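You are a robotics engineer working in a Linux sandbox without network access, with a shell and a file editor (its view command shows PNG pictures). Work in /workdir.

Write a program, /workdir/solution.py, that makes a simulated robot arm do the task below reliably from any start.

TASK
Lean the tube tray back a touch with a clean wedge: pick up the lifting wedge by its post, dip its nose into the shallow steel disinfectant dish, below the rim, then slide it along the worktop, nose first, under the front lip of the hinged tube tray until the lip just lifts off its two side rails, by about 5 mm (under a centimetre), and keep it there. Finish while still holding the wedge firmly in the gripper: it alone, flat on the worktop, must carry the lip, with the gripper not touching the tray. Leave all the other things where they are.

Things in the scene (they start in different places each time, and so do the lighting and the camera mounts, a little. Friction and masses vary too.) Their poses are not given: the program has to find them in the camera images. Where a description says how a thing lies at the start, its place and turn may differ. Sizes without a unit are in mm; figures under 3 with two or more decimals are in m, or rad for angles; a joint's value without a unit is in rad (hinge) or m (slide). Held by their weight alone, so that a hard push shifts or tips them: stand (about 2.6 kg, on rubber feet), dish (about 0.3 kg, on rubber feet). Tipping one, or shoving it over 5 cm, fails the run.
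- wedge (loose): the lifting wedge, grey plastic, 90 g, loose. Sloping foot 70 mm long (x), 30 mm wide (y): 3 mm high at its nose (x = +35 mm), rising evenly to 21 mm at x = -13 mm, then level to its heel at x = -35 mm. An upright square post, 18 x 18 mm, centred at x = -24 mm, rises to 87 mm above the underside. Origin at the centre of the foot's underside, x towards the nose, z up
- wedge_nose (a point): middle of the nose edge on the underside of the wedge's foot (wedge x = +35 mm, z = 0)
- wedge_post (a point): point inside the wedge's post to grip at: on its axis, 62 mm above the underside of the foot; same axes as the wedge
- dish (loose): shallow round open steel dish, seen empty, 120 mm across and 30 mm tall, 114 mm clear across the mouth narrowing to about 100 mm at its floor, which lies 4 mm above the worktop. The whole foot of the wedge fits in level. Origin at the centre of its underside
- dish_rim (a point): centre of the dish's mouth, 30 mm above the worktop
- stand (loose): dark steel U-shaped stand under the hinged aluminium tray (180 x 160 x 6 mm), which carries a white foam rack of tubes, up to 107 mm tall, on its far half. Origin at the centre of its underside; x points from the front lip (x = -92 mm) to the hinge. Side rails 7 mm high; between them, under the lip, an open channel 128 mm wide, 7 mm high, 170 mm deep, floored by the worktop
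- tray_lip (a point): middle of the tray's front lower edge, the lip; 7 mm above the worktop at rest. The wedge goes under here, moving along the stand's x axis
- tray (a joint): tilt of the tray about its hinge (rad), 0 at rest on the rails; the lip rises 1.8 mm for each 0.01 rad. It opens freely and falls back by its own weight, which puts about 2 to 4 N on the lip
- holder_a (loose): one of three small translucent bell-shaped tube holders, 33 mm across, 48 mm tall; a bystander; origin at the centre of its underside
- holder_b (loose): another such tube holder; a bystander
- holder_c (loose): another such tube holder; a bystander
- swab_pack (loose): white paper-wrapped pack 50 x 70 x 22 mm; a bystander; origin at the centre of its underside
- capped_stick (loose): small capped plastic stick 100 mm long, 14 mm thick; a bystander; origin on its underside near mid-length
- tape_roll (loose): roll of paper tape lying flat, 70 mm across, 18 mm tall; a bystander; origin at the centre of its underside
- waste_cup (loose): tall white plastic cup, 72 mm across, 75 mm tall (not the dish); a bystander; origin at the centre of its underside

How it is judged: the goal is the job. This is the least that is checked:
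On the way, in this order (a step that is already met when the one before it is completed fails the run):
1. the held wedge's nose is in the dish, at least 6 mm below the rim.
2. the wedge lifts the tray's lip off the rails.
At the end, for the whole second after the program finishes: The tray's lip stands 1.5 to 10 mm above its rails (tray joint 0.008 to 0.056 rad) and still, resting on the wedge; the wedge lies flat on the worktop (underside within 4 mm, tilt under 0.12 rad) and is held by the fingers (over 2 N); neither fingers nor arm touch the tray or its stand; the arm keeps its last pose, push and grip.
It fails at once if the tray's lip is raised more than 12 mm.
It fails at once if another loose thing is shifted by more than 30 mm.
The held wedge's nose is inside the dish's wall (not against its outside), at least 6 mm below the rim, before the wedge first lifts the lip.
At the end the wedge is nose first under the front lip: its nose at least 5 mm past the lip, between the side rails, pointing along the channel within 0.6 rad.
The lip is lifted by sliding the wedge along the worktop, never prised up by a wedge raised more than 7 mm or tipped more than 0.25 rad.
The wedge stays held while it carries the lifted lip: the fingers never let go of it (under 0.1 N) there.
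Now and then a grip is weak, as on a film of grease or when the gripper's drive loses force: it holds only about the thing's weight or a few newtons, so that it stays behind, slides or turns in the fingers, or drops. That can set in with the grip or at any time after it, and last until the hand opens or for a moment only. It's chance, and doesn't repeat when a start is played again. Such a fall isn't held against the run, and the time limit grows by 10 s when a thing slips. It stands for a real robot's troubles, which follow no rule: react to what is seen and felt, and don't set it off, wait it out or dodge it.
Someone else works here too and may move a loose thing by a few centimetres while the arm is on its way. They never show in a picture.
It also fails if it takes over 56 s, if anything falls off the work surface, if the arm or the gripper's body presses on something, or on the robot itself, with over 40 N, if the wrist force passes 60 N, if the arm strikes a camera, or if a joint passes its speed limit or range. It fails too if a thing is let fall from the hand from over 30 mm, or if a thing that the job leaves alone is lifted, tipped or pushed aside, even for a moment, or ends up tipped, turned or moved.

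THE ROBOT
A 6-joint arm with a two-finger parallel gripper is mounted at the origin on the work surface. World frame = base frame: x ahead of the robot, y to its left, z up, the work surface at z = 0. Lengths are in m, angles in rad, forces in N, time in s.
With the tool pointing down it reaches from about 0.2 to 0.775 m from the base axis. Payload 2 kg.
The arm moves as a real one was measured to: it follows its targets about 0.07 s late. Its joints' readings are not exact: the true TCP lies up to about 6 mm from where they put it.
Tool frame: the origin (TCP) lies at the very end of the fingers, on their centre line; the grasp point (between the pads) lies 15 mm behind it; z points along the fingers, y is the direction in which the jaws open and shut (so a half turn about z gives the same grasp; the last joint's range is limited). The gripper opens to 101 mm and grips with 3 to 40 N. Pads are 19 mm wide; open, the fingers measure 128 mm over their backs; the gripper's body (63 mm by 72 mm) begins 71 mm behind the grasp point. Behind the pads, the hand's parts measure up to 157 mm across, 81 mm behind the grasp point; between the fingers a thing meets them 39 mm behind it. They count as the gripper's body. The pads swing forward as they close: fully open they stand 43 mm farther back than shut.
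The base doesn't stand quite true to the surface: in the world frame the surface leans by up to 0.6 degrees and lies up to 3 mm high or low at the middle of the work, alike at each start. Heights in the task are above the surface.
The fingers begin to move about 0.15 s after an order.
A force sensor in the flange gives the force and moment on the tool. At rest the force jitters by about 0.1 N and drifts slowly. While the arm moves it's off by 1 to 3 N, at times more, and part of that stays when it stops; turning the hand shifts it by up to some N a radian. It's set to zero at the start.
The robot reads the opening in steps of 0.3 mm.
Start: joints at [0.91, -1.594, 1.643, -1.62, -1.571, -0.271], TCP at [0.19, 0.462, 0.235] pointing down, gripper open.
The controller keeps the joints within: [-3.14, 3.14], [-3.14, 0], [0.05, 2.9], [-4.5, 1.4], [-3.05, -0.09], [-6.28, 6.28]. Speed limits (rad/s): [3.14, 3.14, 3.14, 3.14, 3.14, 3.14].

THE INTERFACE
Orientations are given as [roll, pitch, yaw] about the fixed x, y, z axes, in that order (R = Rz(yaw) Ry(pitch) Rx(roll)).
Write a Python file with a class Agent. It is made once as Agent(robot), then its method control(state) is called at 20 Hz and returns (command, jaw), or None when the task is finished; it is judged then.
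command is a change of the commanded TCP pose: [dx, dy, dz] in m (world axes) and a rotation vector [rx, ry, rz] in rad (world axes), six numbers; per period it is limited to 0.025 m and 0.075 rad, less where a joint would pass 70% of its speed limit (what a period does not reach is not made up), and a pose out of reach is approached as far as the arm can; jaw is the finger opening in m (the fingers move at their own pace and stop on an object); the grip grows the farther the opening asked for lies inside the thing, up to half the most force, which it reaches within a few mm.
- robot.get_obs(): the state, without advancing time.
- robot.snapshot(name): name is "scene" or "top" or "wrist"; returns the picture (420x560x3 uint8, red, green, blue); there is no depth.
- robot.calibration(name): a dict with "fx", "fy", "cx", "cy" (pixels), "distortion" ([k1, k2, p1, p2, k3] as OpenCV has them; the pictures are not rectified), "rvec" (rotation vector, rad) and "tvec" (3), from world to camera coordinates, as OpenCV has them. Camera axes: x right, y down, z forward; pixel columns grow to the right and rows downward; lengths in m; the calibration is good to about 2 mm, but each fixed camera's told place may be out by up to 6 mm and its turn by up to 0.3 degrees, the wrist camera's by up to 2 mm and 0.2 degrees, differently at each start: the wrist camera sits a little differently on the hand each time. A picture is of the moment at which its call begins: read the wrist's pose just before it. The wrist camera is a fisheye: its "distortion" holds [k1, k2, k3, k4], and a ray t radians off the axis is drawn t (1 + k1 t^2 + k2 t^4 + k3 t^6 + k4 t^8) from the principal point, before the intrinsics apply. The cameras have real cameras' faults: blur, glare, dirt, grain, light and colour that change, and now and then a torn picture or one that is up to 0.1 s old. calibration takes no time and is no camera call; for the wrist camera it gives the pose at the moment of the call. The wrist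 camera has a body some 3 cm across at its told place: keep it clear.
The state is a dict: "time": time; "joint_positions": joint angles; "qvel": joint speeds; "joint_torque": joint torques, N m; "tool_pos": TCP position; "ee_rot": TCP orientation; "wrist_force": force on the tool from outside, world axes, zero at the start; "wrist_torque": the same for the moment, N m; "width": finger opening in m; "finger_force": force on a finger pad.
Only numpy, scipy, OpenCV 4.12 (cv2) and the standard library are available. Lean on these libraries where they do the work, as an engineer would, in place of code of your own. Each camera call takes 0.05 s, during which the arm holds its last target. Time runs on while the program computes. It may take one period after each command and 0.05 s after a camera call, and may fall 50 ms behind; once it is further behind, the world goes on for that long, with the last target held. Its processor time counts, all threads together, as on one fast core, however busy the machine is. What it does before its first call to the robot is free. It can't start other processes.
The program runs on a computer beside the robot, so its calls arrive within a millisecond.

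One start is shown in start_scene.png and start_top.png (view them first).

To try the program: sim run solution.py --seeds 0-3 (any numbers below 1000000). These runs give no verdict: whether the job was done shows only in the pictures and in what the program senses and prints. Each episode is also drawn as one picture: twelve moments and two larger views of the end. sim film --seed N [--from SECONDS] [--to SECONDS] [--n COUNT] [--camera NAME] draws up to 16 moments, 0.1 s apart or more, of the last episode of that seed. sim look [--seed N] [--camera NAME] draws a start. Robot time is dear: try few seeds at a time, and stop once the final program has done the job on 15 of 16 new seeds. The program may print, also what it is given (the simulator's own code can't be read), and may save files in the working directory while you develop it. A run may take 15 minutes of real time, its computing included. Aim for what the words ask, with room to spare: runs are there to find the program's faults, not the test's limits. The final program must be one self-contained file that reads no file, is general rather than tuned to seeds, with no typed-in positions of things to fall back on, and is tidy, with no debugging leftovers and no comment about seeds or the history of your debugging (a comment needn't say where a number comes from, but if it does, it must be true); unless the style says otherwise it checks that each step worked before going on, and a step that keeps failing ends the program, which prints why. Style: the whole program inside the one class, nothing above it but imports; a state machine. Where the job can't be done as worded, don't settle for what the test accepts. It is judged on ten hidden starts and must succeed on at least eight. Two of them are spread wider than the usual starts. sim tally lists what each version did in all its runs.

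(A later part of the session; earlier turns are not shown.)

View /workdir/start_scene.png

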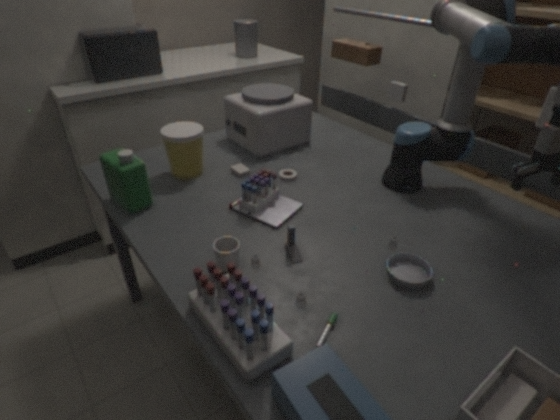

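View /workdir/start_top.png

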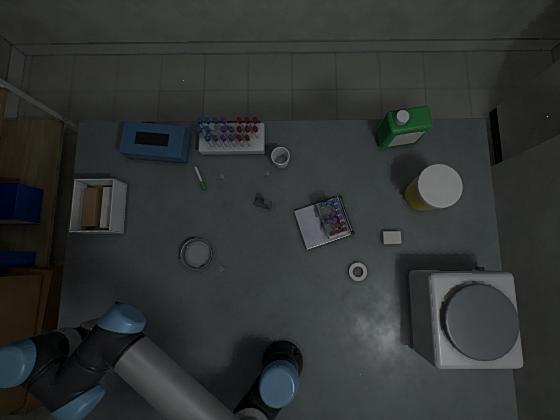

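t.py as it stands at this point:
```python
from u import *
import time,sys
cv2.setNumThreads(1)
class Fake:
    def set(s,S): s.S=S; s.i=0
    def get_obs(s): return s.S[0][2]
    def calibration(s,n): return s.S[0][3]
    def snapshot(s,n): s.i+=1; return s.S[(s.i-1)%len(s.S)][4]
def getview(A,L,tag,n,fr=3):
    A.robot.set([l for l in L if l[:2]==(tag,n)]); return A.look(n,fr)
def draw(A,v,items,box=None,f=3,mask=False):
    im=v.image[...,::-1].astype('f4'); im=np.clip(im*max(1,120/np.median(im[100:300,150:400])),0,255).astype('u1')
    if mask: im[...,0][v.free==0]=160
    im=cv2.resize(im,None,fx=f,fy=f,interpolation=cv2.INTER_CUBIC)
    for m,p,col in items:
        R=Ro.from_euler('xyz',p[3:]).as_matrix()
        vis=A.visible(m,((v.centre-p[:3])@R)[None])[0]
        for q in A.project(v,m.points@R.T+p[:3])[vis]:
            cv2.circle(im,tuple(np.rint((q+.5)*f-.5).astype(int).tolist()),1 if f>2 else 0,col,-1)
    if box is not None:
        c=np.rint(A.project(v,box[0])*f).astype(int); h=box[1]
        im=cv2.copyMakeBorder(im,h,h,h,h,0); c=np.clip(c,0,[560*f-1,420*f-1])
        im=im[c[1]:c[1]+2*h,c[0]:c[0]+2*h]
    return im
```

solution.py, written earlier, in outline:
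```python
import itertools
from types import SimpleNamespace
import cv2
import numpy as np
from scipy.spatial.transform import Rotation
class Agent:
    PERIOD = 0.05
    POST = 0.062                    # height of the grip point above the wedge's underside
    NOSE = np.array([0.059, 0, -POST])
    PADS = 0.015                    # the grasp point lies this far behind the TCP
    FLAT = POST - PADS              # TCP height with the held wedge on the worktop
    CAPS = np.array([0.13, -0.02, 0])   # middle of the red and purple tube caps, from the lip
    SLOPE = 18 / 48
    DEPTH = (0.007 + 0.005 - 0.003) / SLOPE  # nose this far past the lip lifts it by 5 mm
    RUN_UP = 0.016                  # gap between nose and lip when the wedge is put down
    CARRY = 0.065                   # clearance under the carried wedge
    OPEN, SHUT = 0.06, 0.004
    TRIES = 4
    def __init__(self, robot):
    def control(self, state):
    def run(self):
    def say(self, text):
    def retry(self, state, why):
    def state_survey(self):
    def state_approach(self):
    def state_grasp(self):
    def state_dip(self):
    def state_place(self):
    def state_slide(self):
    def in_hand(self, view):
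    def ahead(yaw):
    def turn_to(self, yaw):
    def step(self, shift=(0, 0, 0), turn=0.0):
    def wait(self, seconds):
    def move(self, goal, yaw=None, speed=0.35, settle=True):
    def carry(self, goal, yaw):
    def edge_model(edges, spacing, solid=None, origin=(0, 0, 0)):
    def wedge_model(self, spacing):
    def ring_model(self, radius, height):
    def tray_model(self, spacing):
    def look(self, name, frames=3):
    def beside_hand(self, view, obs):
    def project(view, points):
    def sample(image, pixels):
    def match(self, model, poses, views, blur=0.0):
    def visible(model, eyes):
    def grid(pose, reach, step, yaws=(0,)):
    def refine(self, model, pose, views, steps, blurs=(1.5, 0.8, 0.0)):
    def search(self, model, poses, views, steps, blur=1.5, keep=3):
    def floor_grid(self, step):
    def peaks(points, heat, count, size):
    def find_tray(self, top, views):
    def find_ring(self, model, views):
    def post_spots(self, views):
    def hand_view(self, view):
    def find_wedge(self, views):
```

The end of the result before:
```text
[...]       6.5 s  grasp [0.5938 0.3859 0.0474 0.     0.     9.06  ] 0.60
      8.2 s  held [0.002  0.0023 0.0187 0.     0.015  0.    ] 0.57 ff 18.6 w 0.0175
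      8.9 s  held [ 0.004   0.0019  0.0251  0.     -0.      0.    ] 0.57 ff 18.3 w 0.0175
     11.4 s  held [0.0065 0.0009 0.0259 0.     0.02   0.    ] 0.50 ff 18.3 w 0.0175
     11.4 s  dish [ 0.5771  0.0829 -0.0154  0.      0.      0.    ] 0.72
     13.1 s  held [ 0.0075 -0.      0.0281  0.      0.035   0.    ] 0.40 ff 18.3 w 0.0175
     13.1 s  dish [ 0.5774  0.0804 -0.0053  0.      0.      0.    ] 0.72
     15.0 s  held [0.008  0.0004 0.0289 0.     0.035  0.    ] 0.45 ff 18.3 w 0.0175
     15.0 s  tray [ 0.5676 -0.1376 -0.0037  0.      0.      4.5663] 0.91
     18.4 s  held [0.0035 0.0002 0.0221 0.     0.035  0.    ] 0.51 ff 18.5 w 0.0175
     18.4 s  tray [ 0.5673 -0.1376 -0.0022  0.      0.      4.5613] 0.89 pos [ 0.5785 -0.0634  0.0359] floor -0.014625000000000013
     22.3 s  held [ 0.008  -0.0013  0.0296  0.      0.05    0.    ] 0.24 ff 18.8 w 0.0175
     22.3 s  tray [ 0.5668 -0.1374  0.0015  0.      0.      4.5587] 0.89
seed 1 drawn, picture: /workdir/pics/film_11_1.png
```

View /workdir/pics/film_10_0.png

```bash
cd /workdir; cat > show.py <<'E'
from t import *
from solution import Agent
A=Agent.__new__(Agent)
class F2(Fake):
    def get_obs(s): return s.S[0][2] if hasattr(s,'S') else dict(tool_pos=np.zeros(3),ee_rot=np.zeros(3))
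A=Agent(F2())
def load(s): return pickle.load(open(f'd/r{s}.pkl','rb'))
def views(L):
    out={}
    for k in sorted({l[0] for l in L}):
        S=[l for l in L if l[0]==k]; A.robot.set(S); v=A.look(S[0][1],len(S)); v.name=S[0][1]; v.st=k[1]; out[k[0]]=v
    return out
def tile(r,n):
    r=r+[r[0]*0]*(-len(r)%n); return np.vstack([np.hstack(r[i:i+n]) for i in range(0,len(r),n)])
if __name__=='__main__':
    r=[]
    for s in sys.argv[1:]:
        L,T,F=load(s); V=views(L)
        for k,v in V.items():
            if v.name!='wrist' or v.st=='survey': continue
            im=draw(A,v,[],f=3,mask=k%2==0)[130*3:270*3,200*3:330*3].copy()
            cv2.putText(im,f'{s} {k} {v.st} {v.obs["time"]:.1f}',(5,20),0,.6,(0,0,255),2); r.append(im)
    cv2.imwrite('m.png',tile(r,5))
E
python3 show.py 0 1
cat > f.py <<'E'
from show import *
for s in sys.argv[1:]:
    L,T,F=load(s)
    for st,o,p,y,j in [t for t in T if t[1]['time']>T[-1][1]['time']-7.5][::2]:
        R=Ro.from_euler('z',y).as_matrix(); print(st,round(o['time'],2),(o['tool_pos']*1000).round(2),round(p[2]*1000,2),(o['wrist_force']@R).round(2),(o['wrist_torque']@R).round(3),round(o['finger_force'],1))
E
python3 f.py 0 1
```

View /workdir/m.png

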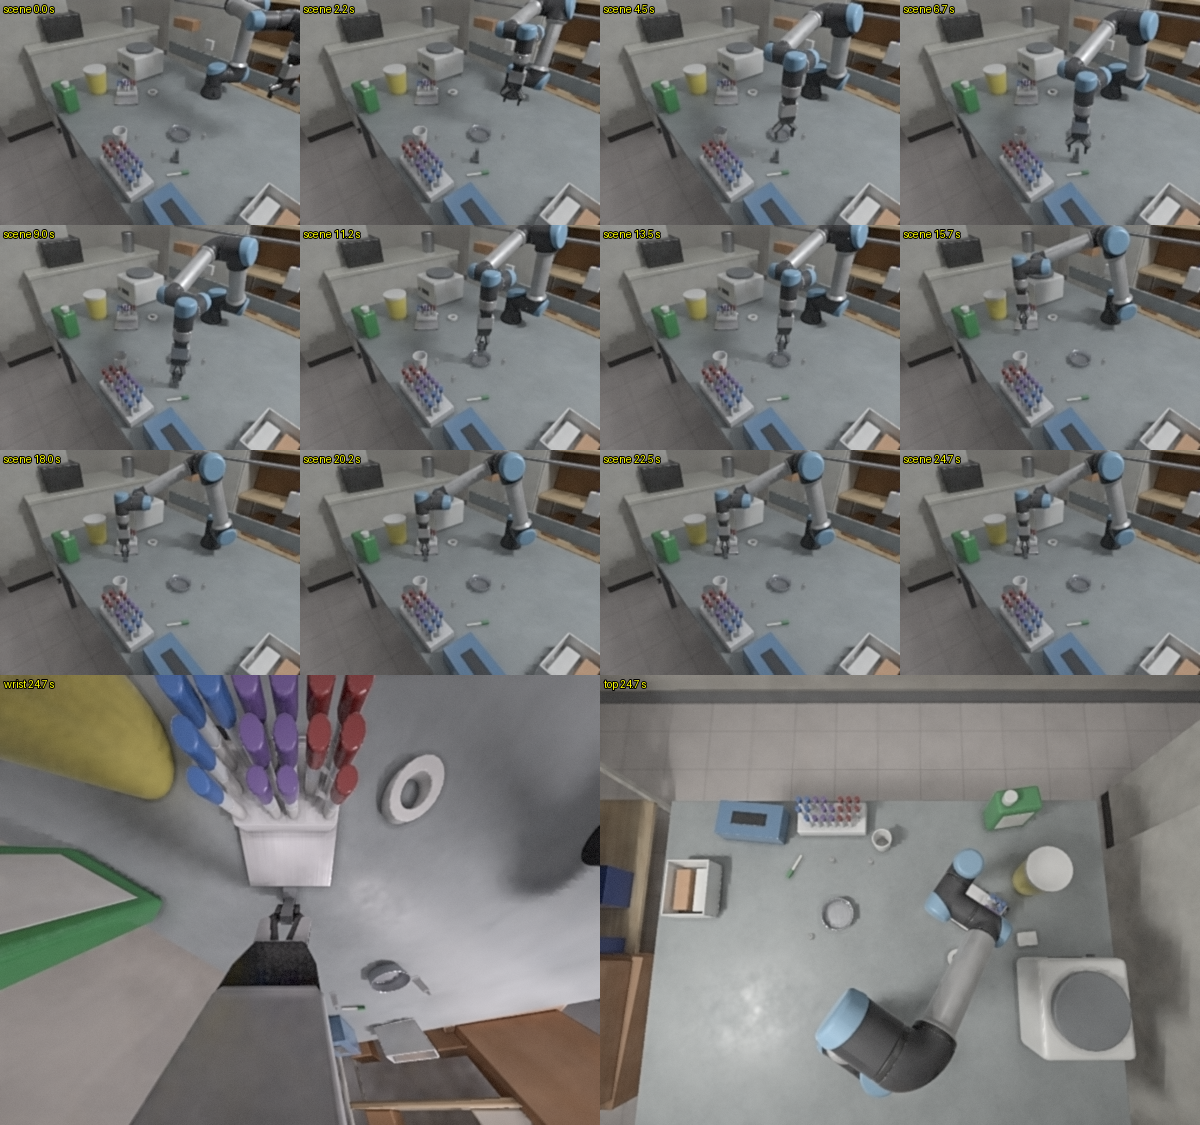

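```text
place 15.5 [ 606.24 -198.34   99.83] 100.0 [17.41  5.01 -1.64] [ 0.142 -0.56  -0.156] 17.5
place 15.6 [ 606.25 -198.27   99.91] 99.23 [17.65  5.14 -1.56] [ 0.133 -0.562 -0.159] 17.5
place 15.85 [ 606.24 -198.33   99.19] 93.04 [17.39  4.82 -0.57] [ 0.153 -0.56  -0.146] 17.5
place 15.95 [ 605.55 -198.61   93.78] 80.66 [16.55  5.02 -0.03] [ 0.157 -0.537 -0.142] 17.5
place 16.05 [ 603.86 -199.09   82.26] 66.34 [17.74  5.43 -0.31] [ 0.156 -0.578 -0.153] 17.5
place 16.15 [ 601.61 -199.61   67.89] 53.96 [17.    5.7  -1.78] [ 0.163 -0.565 -0.14 ] 17.5
place 16.25 [ 599.58 -200.03   55.16] 47.77 [17.83  5.64 -1.  ] [ 0.158 -0.589 -0.144] 17.5
place 16.35 [ 598.48 -200.27   48.17] 47.0 [18.23  4.74 -1.08] [ 0.122 -0.611 -0.17 ] 17.5
place 16.45 [ 598.35 -200.4    46.76] 47.0 [17.39  5.   -1.2 ] [ 0.144 -0.562 -0.148] 17.5
place 16.55 [ 598.46 -200.46   46.88] 47.0 [17.    4.98 -1.02] [ 0.16  -0.555 -0.142] 17.5
place 16.65 [ 598.5  -200.47   46.86] 46.0 [17.06  5.07 -0.89] [ 0.14  -0.567 -0.149] 17.5
place 16.75 [ 598.5  -200.48   46.06] 45.0 [17.07  4.71 -1.13] [ 0.153 -0.558 -0.126] 17.5
place 16.85 [ 598.48 -200.46   45.03] 44.0 [17.02  5.14 -0.92] [ 0.16  -0.564 -0.144] 17.5
place 16.95 [ 598.49 -200.46   44.03] 43.0 [17.61  5.8  -1.22] [ 0.17  -0.581 -0.149] 17.5
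place 17.05 [ 598.48 -200.46   43.02] 42.0 [17.33  5.68 -0.44] [ 0.171 -0.549 -0.143] 17.5
place 17.15 [ 598.49 -200.45   42.03] 41.0 [17.43  5.12 -0.42] [ 0.171 -0.565 -0.153] 17.5
place 17.25 [ 598.48 -200.46   41.01] 40.0 [17.59  4.98 -0.74] [ 0.175 -0.577 -0.145] 17.5
place 17.35 [ 598.48 -200.45   40.03] 39.0 [17.53  5.57 -1.02] [ 0.175 -0.581 -0.146] 17.5
place 17.45 [ 598.48 -200.46   39.02] 38.0 [18.23  5.49 -1.01] [ 0.176 -0.607 -0.161] 17.5
place 17.55 [ 598.75 -200.59   38.55] 38.0 [18.26  4.13  6.96] [-0.442 -0.621 -0.169] 18.6
place 17.65 [ 598.81 -200.62   38.57] 38.0 [18.55  4.12  5.73] [-0.394 -0.612 -0.155] 18.5
place 17.75 [ 598.81 -200.64   38.58] 38.0 [18.42  4.1   5.62] [-0.381 -0.613 -0.161] 18.5
place 17.85 [ 598.81 -200.61   38.59] 38.14 [18.31  4.13  4.8 ] [-0.323 -0.601 -0.157] 18.4
place 17.95 [ 598.78 -200.61   38.61] 38.23 [18.24  4.73  3.58] [-0.113 -0.585 -0.151] 18.2
place 18.05 [ 598.76 -200.59   38.63] 38.29 [18.21  5.19  2.92] [-0.011 -0.562 -0.164] 18.1
place 18.15 [ 598.75 -200.6    38.65] 38.33 [18.13  5.47  2.38] [ 0.083 -0.572 -0.164] 18.0
place 18.25 [ 598.75 -200.58   38.65] 38.36 [18.28  5.42  2.09] [ 0.134 -0.554 -0.154] 18.0
place 18.35 [ 598.73 -200.59   38.65] 38.38 [18.21  5.61  1.62] [ 0.161 -0.553 -0.165] 17.9
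place 18.45 [ 598.72 -200.58   38.65] 38.39 [18.3   5.63  1.54] [ 0.198 -0.553 -0.163] 17.9
place 18.55 [ 598.72 -200.57   38.65] 38.41 [18.08  5.76  1.43] [ 0.208 -0.551 -0.162] 17.9
place 18.65 [ 598.72 -200.57   38.65] 38.42 [18.05  5.78  1.1 ] [ 0.242 -0.567 -0.155] 17.9
place 18.75 [ 598.73 -200.59   38.67] 38.42 [18.15  5.82  1.11] [ 0.242 -0.555 -0.156] 17.8
place 18.85 [ 598.71 -200.58   38.66] 38.42 [18.23  5.89  1.24] [ 0.256 -0.559 -0.164] 17.8
place 18.95 [ 598.72 -200.59   38.67] 38.42 [18.14  5.82  1.17] [ 0.248 -0.557 -0.155] 17.8
slide 19.5 [ 598.68 -200.63   38.66] 38.42 [17.65  5.79  1.03] [ 0.253 -0.423 -0.172] 17.8
slide 19.6 [ 598.11 -201.39   38.65] 38.42 [16.25  5.52  1.76] [ 0.091 -0.268 -0.15 ] 17.9
slide 19.7 [ 597.4  -202.44   38.66] 38.42 [16.45  5.33  2.24] [ 0.091 -0.293 -0.138] 17.9
slide 19.8 [ 596.69 -203.5    38.67] 38.42 [16.    5.02  2.53] [ 0.096 -0.262 -0.149] 17.9
slide 19.9 [ 595.98 -204.54   38.68] 38.42 [16.35  4.86  2.49] [ 0.085 -0.26  -0.163] 17.9
slide 20.0 [ 595.26 -205.59   38.68] 38.42 [15.74  5.    2.76] [ 0.085 -0.255 -0.15 ] 17.9
slide 20.1 [ 594.58 -206.65   38.71] 38.42 [15.69  5.01  2.8 ] [ 0.074 -0.215 -0.157] 17.9
slide 20.2 [ 593.87 -207.69   38.73] 38.42 [15.68  5.1   2.92] [ 0.076 -0.209 -0.144] 18.0
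slide 20.3 [ 593.15 -208.73   38.72] 38.42 [15.85  4.99  2.88] [ 0.081 -0.218 -0.149] 18.0
slide 20.4 [ 592.45 -209.77   38.73] 38.42 [16.24  5.31  3.03] [ 0.089 -0.223 -0.16 ] 18.0
slide 20.5 [ 591.75 -210.83   38.75] 38.42 [15.81  5.8   2.6 ] [ 0.091 -0.211 -0.144] 18.0
slide 20.6 [ 591.04 -211.87   38.76] 38.42 [15.41  5.84  3.  ] [ 0.085 -0.181 -0.133] 18.0
slide 20.7 [ 590.33 -212.92   38.76] 38.42 [15.31  5.61  2.6 ] [ 0.087 -0.179 -0.144] 18.0
slide 20.8 [ 589.63 -213.97   38.77] 38.42 [15.68  5.16  3.38] [ 0.063 -0.163 -0.144] 18.0
slide 20.9 [ 588.92 -215.01   38.78] 38.42 [15.9   4.98  3.04] [ 0.052 -0.174 -0.153] 18.1
slide 21.0 [ 588.2  -216.06   38.79] 38.42 [15.92  4.76  3.59] [ 0.055 -0.154 -0.148] 18.1
slide 21.1 [ 587.5  -217.12   38.8 ] 38.42 [15.62  5.    3.76] [ 0.055 -0.161 -0.166] 18.1
slide 21.2 [ 586.8  -218.16   38.82] 38.42 [15.7   4.77  4.24] [ 0.032 -0.154 -0.149] 18.1
slide 21.3 [ 586.08 -219.22   38.82] 38.42 [15.27  4.18  3.83] [ 0.027 -0.129 -0.149] 18.1
slide 21.4 [ 585.45 -220.15   38.83] 38.42 [13.54  4.9   4.39] [ 0.058  0.458 -0.158] 18.1
slide 21.5 [ 584.85 -221.02   38.83] 38.42 [12.76  4.83  3.66] [ 0.067  0.707 -0.148] 18.1
slide 21.6 [ 584.15 -222.04   38.84] 38.42 [12.8   5.43  3.65] [ 0.065  0.706 -0.139] 18.1
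slide 21.7 [ 583.43 -223.08   38.85] 38.42 [13.2   5.09  3.53] [ 0.054  0.706 -0.143] 18.1
slide 21.8 [ 582.74 -224.14   38.87] 38.42 [12.38  5.23  4.02] [ 0.052  0.729 -0.135] 18.1
slide 21.9 [ 582.03 -225.19   38.87] 38.42 [12.95  5.24  4.52] [ 0.061  0.702 -0.134] 18.2
slide 22.0 [ 581.33 -226.23   38.9 ] 38.42 [13.06  4.76  4.69] [ 0.048  0.72  -0.128] 18.2
slide 22.1 [ 580.62 -227.29   38.91] 38.42 [13.27  5.02  4.92] [ 0.046  0.706 -0.14 ] 18.2
slide 22.2 [ 579.91 -228.33   38.9 ] 38.42 [13.01  5.06  4.22] [ 0.031  0.719 -0.146] 18.2
slide 22.3 [ 579.18 -229.38   38.91] 38.42 [12.75  4.96  4.57] [ 0.042  0.724 -0.135] 18.2
slide 22.4 [ 578.49 -230.45   38.92] 38.42 [12.67  4.66  4.82] [ 0.017  0.746 -0.141] 18.2
slide 22.5 [ 577.83 -231.44   38.94] 38.42 [13.02  5.12  4.91] [ 0.042  0.694 -0.143] 18.2
slide 22.6 [ 577.69 -231.63   38.93] 38.42 [12.75  5.18  4.73] [ 0.044  0.755 -0.155] 18.2
slide 22.7 [ 577.69 -231.61   38.93] 38.42 [12.87  5.19  4.63] [ 0.049  0.715 -0.127] 18.2
slide 22.8 [ 577.7  -231.62   38.93] 38.42 [12.85  5.25  4.7 ] [ 0.046  0.698 -0.142] 18.2
slide 22.9 [ 577.7  -231.63   38.94] 38.42 [12.97  5.31  4.71] [ 0.053  0.711 -0.135] 18.2
place 14.88 [575.41 -54.65  97.26] 97.38 [-8.29 -9.46 -1.12] [-0.062  0.07  -0.203] 18.3
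place 14.98 [575.41 -54.56  97.27] 96.6 [-8.35 -9.58 -1.03] [-0.066  0.072 -0.196] 18.3
place 15.23 [575.57 -54.69  96.52] 90.42 [-8.39 -9.89 -0.77] [-0.059  0.097 -0.193] 18.3
place 15.33 [576.01 -55.64  91.13] 78.05 [-7.45 -9.42 -0.41] [-0.063  0.09  -0.182] 18.3
place 15.43 [576.66 -57.57  79.59] 63.7 [-7.44 -9.49  0.54] [-0.061  0.067 -0.184] 18.3
place 15.53 [577.3  -59.91  65.26] 51.33 [-8.43 -9.88 -1.03] [-0.071  0.073 -0.185] 18.3
place 15.63 [577.78 -61.98  52.52] 45.15 [-7.08 -9.85 -1.95] [-0.058  0.039 -0.182] 18.3
place 15.73 [578.15 -63.14  45.64] 44.37 [-8.37 -9.76 -1.95] [-0.038  0.035 -0.192] 18.3
place 15.83 [578.26 -63.38  44.08] 44.37 [-8.11 -9.96 -1.17] [-0.055  0.072 -0.205] 18.3
place 15.93 [578.4  -63.42  44.22] 44.37 [ -8.13 -10.31  -1.04] [-0.056  0.061 -0.195] 18.3
place 16.03 [578.44 -63.42  44.22] 43.37 [ -7.84 -10.69  -0.95] [-0.056  0.069 -0.21 ] 18.3
place 16.13 [578.44 -63.41  43.4 ] 42.37 [ -7.57 -10.22  -1.09] [-0.055  0.065 -0.193] 18.3
place 16.23 [578.42 -63.41  42.38] 41.37 [ -7.77 -10.09  -0.67] [-0.057  0.064 -0.202] 18.3
place 16.33 [578.41 -63.41  41.38] 40.37 [-7.88 -9.77 -0.63] [-0.07   0.064 -0.2  ] 18.3
place 16.43 [578.42 -63.41  40.39] 39.37 [-7.5  -9.73 -0.47] [-0.07   0.058 -0.188] 18.3
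place 16.53 [578.42 -63.42  39.38] 38.37 [-8.   -9.95 -0.73] [-0.061  0.063 -0.19 ] 18.3
place 16.63 [578.41 -63.41  38.37] 37.37 [-8.09 -9.84 -0.55] [-0.06   0.072 -0.202] 18.3
place 16.73 [578.42 -63.39  37.38] 36.37 [-7.76 -9.99 -0.15] [-0.067  0.037 -0.196] 18.3
place 16.83 [578.41 -63.41  36.37] 35.37 [-7.7  -9.98 -0.76] [-0.083  0.069 -0.21 ] 18.3
place 16.93 [578.64 -63.45  35.78] 35.37 [ -8.41 -11.48   8.13] [-0.8    0.149 -0.235] 19.6
place 17.03 [578.72 -63.52  35.82] 35.37 [ -7.97 -11.27   7.  ] [-0.697  0.107 -0.239] 19.5
place 17.13 [578.72 -63.51  35.82] 35.37 [ -8.02 -11.55   6.87] [-0.669  0.116 -0.25 ] 19.4
place 17.23 [578.7  -63.5   35.83] 35.55 [ -7.97 -11.23   6.21] [-0.638  0.1   -0.239] 19.3
place 17.33 [578.66 -63.5   35.86] 35.66 [ -7.75 -10.88   4.04] [-0.37   0.065 -0.202] 19.0
place 17.43 [578.64 -63.49  35.91] 35.73 [ -7.73 -10.31   3.15] [-0.241  0.051 -0.209] 18.8
place 17.53 [578.61 -63.48  35.91] 35.78 [-7.63 -9.93  2.43] [-0.157  0.05  -0.21 ] 18.8
place 17.63 [578.59 -63.48  35.93] 35.81 [-7.73 -9.87  1.98] [-0.098  0.025 -0.19 ] 18.7
place 17.73 [578.58 -63.47  35.93] 35.84 [-7.66 -9.81  1.68] [-0.072  0.04  -0.201] 18.6
place 17.83 [578.58 -63.47  35.93] 35.85 [-7.79 -9.9   1.49] [-0.042  0.032 -0.182] 18.6
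place 17.93 [578.57 -63.46  35.94] 35.87 [-7.92 -9.81  1.27] [-0.023  0.021 -0.217] 18.6
place 18.03 [578.56 -63.47  35.94] 35.88 [-7.6  -9.71  1.22] [-0.019  0.022 -0.197] 18.5
place 18.13 [578.56 -63.46  35.94] 35.88 [-7.77 -9.81  1.16] [-0.014  0.029 -0.203] 18.5
place 18.23 [578.56 -63.48  35.95] 35.89 [-7.66 -9.72  1.06] [ 0.009  0.026 -0.202] 18.5
place 18.33 [578.57 -63.47  35.96] 35.9 [-7.61 -9.62  0.84] [ 0.021  0.031 -0.197] 18.5
slide 18.88 [578.56 -63.52  35.97] 35.9 [-8.16 -9.76  1.21] [-0.045  0.193 -0.203] 18.5
slide 18.98 [578.39 -64.46  35.97] 35.9 [-7.94 -9.63  1.3 ] [-0.078  0.163 -0.179] 18.5
slide 19.08 [578.2  -65.67  35.97] 35.9 [-7.64 -9.42  1.01] [-0.083  0.177 -0.199] 18.5
slide 19.18 [578.03 -66.88  35.98] 35.9 [-7.86 -9.87  1.32] [-0.087  0.173 -0.201] 18.5
slide 19.28 [577.85 -68.08  35.98] 35.9 [-8.27 -8.89  0.89] [-0.082  0.198 -0.195] 18.5
slide 19.38 [577.67 -69.29  35.99] 35.9 [-8.5  -8.64  0.91] [-0.076  0.205 -0.185] 18.6
slide 19.48 [577.5  -70.49  36.  ] 35.9 [-7.73 -8.96  0.95] [-0.064  0.215 -0.192] 18.6
slide 19.58 [577.32 -71.69  36.  ] 35.9 [-8.02 -9.13  1.07] [-0.094  0.208 -0.189] 18.6
slide 19.68 [577.14 -72.91  36.02] 35.9 [ -8.09 -10.17   1.39] [-0.093  0.225 -0.205] 18.6
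slide 19.78 [576.96 -74.11  36.02] 35.9 [-7.8  -9.54  1.38] [-0.101  0.217 -0.191] 18.6
slide 19.88 [576.77 -75.29  36.01] 35.9 [-7.99 -9.44  1.  ] [-0.085  0.239 -0.186] 18.6
slide 19.98 [576.6  -76.52  36.04] 35.9 [-8.4  -9.75  1.47] [-0.107  0.247 -0.192] 18.6
slide 20.08 [576.42 -77.73  36.03] 35.9 [ -8.28 -10.02   1.35] [-0.087  0.232 -0.199] 18.6
slide 20.18 [576.26 -78.93  36.05] 35.9 [-8.52 -9.56  1.58] [-0.084  0.228 -0.198] 18.6
slide 20.28 [576.07 -80.14  36.05] 35.9 [-8.6  -9.76  1.34] [-0.07   0.248 -0.189] 18.7
slide 20.38 [575.89 -81.33  36.04] 35.9 [-9.   -9.01  1.53] [-0.081  0.254 -0.189] 18.7
slide 20.48 [575.71 -82.53  36.06] 35.9 [-8.61 -9.18  1.19] [-0.099  0.256 -0.195] 18.7
slide 20.58 [575.54 -83.74  36.07] 35.9 [-8.18 -9.07  2.09] [-0.081  0.252 -0.203] 18.7
slide 20.68 [575.36 -84.95  36.07] 35.9 [-7.9  -9.32  2.75] [-0.096  0.26  -0.19 ] 18.7
slide 20.78 [575.21 -86.05  36.08] 35.9 [-9.26 -9.3   3.21] [-0.089  0.722 -0.187] 18.7
slide 20.88 [575.08 -87.06  36.11] 35.9 [-10.41  -9.44   2.65] [-0.075  1.039 -0.163] 18.7
slide 20.98 [574.9  -88.22  36.1 ] 35.9 [-11.05  -8.99   3.09] [-0.092  1.029 -0.177] 18.7
slide 21.08 [574.72 -89.42  36.11] 35.9 [-10.65  -9.08   2.98] [-0.069  1.034 -0.161] 18.7
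slide 21.18 [574.54 -90.64  36.12] 35.9 [-10.77  -8.52   2.48] [-0.09   1.043 -0.172] 18.7
slide 21.28 [574.36 -91.84  36.13] 35.9 [-11.47  -8.79   2.68] [-0.083  1.032 -0.184] 18.7
slide 21.38 [574.18 -93.03  36.12] 35.9 [-11.09  -9.13   3.27] [-0.097  1.037 -0.192] 18.7
slide 21.48 [574.01 -94.24  36.14] 35.9 [-11.53  -9.54   3.28] [-0.095  1.036 -0.185] 18.7
slide 21.58 [573.84 -95.46  36.14] 35.9 [-11.54  -8.79   3.55] [-0.106  1.035 -0.181] 18.8
slide 21.68 [573.64 -96.66  36.15] 35.9 [-11.34  -9.1    3.92] [-0.113  1.039 -0.182] 18.8
slide 21.78 [573.47 -97.86  36.15] 35.9 [-11.75  -8.75   3.46] [-0.106  1.048 -0.175] 18.8
slide 21.88 [573.3  -99.    36.15] 35.9 [-11.5   -9.23   3.83] [-0.112  0.994 -0.181] 18.8
slide 21.98 [573.26 -99.22  36.15] 35.9 [-11.63  -9.57   3.66] [-0.106  1.032 -0.177] 18.8
slide 22.08 [573.26 -99.21  36.16] 35.9 [-11.52  -9.54   3.59] [-0.101  1.017 -0.185] 18.8
slide 22.18 [573.26 -99.21  36.16] 35.9 [-11.52  -9.51   3.77] [-0.104  1.001 -0.193] 18.8
slide 22.28 [573.27 -99.22  36.15] 35.9 [-11.36  -9.48   3.59] [-0.112  1.01  -0.182] 18.8
```

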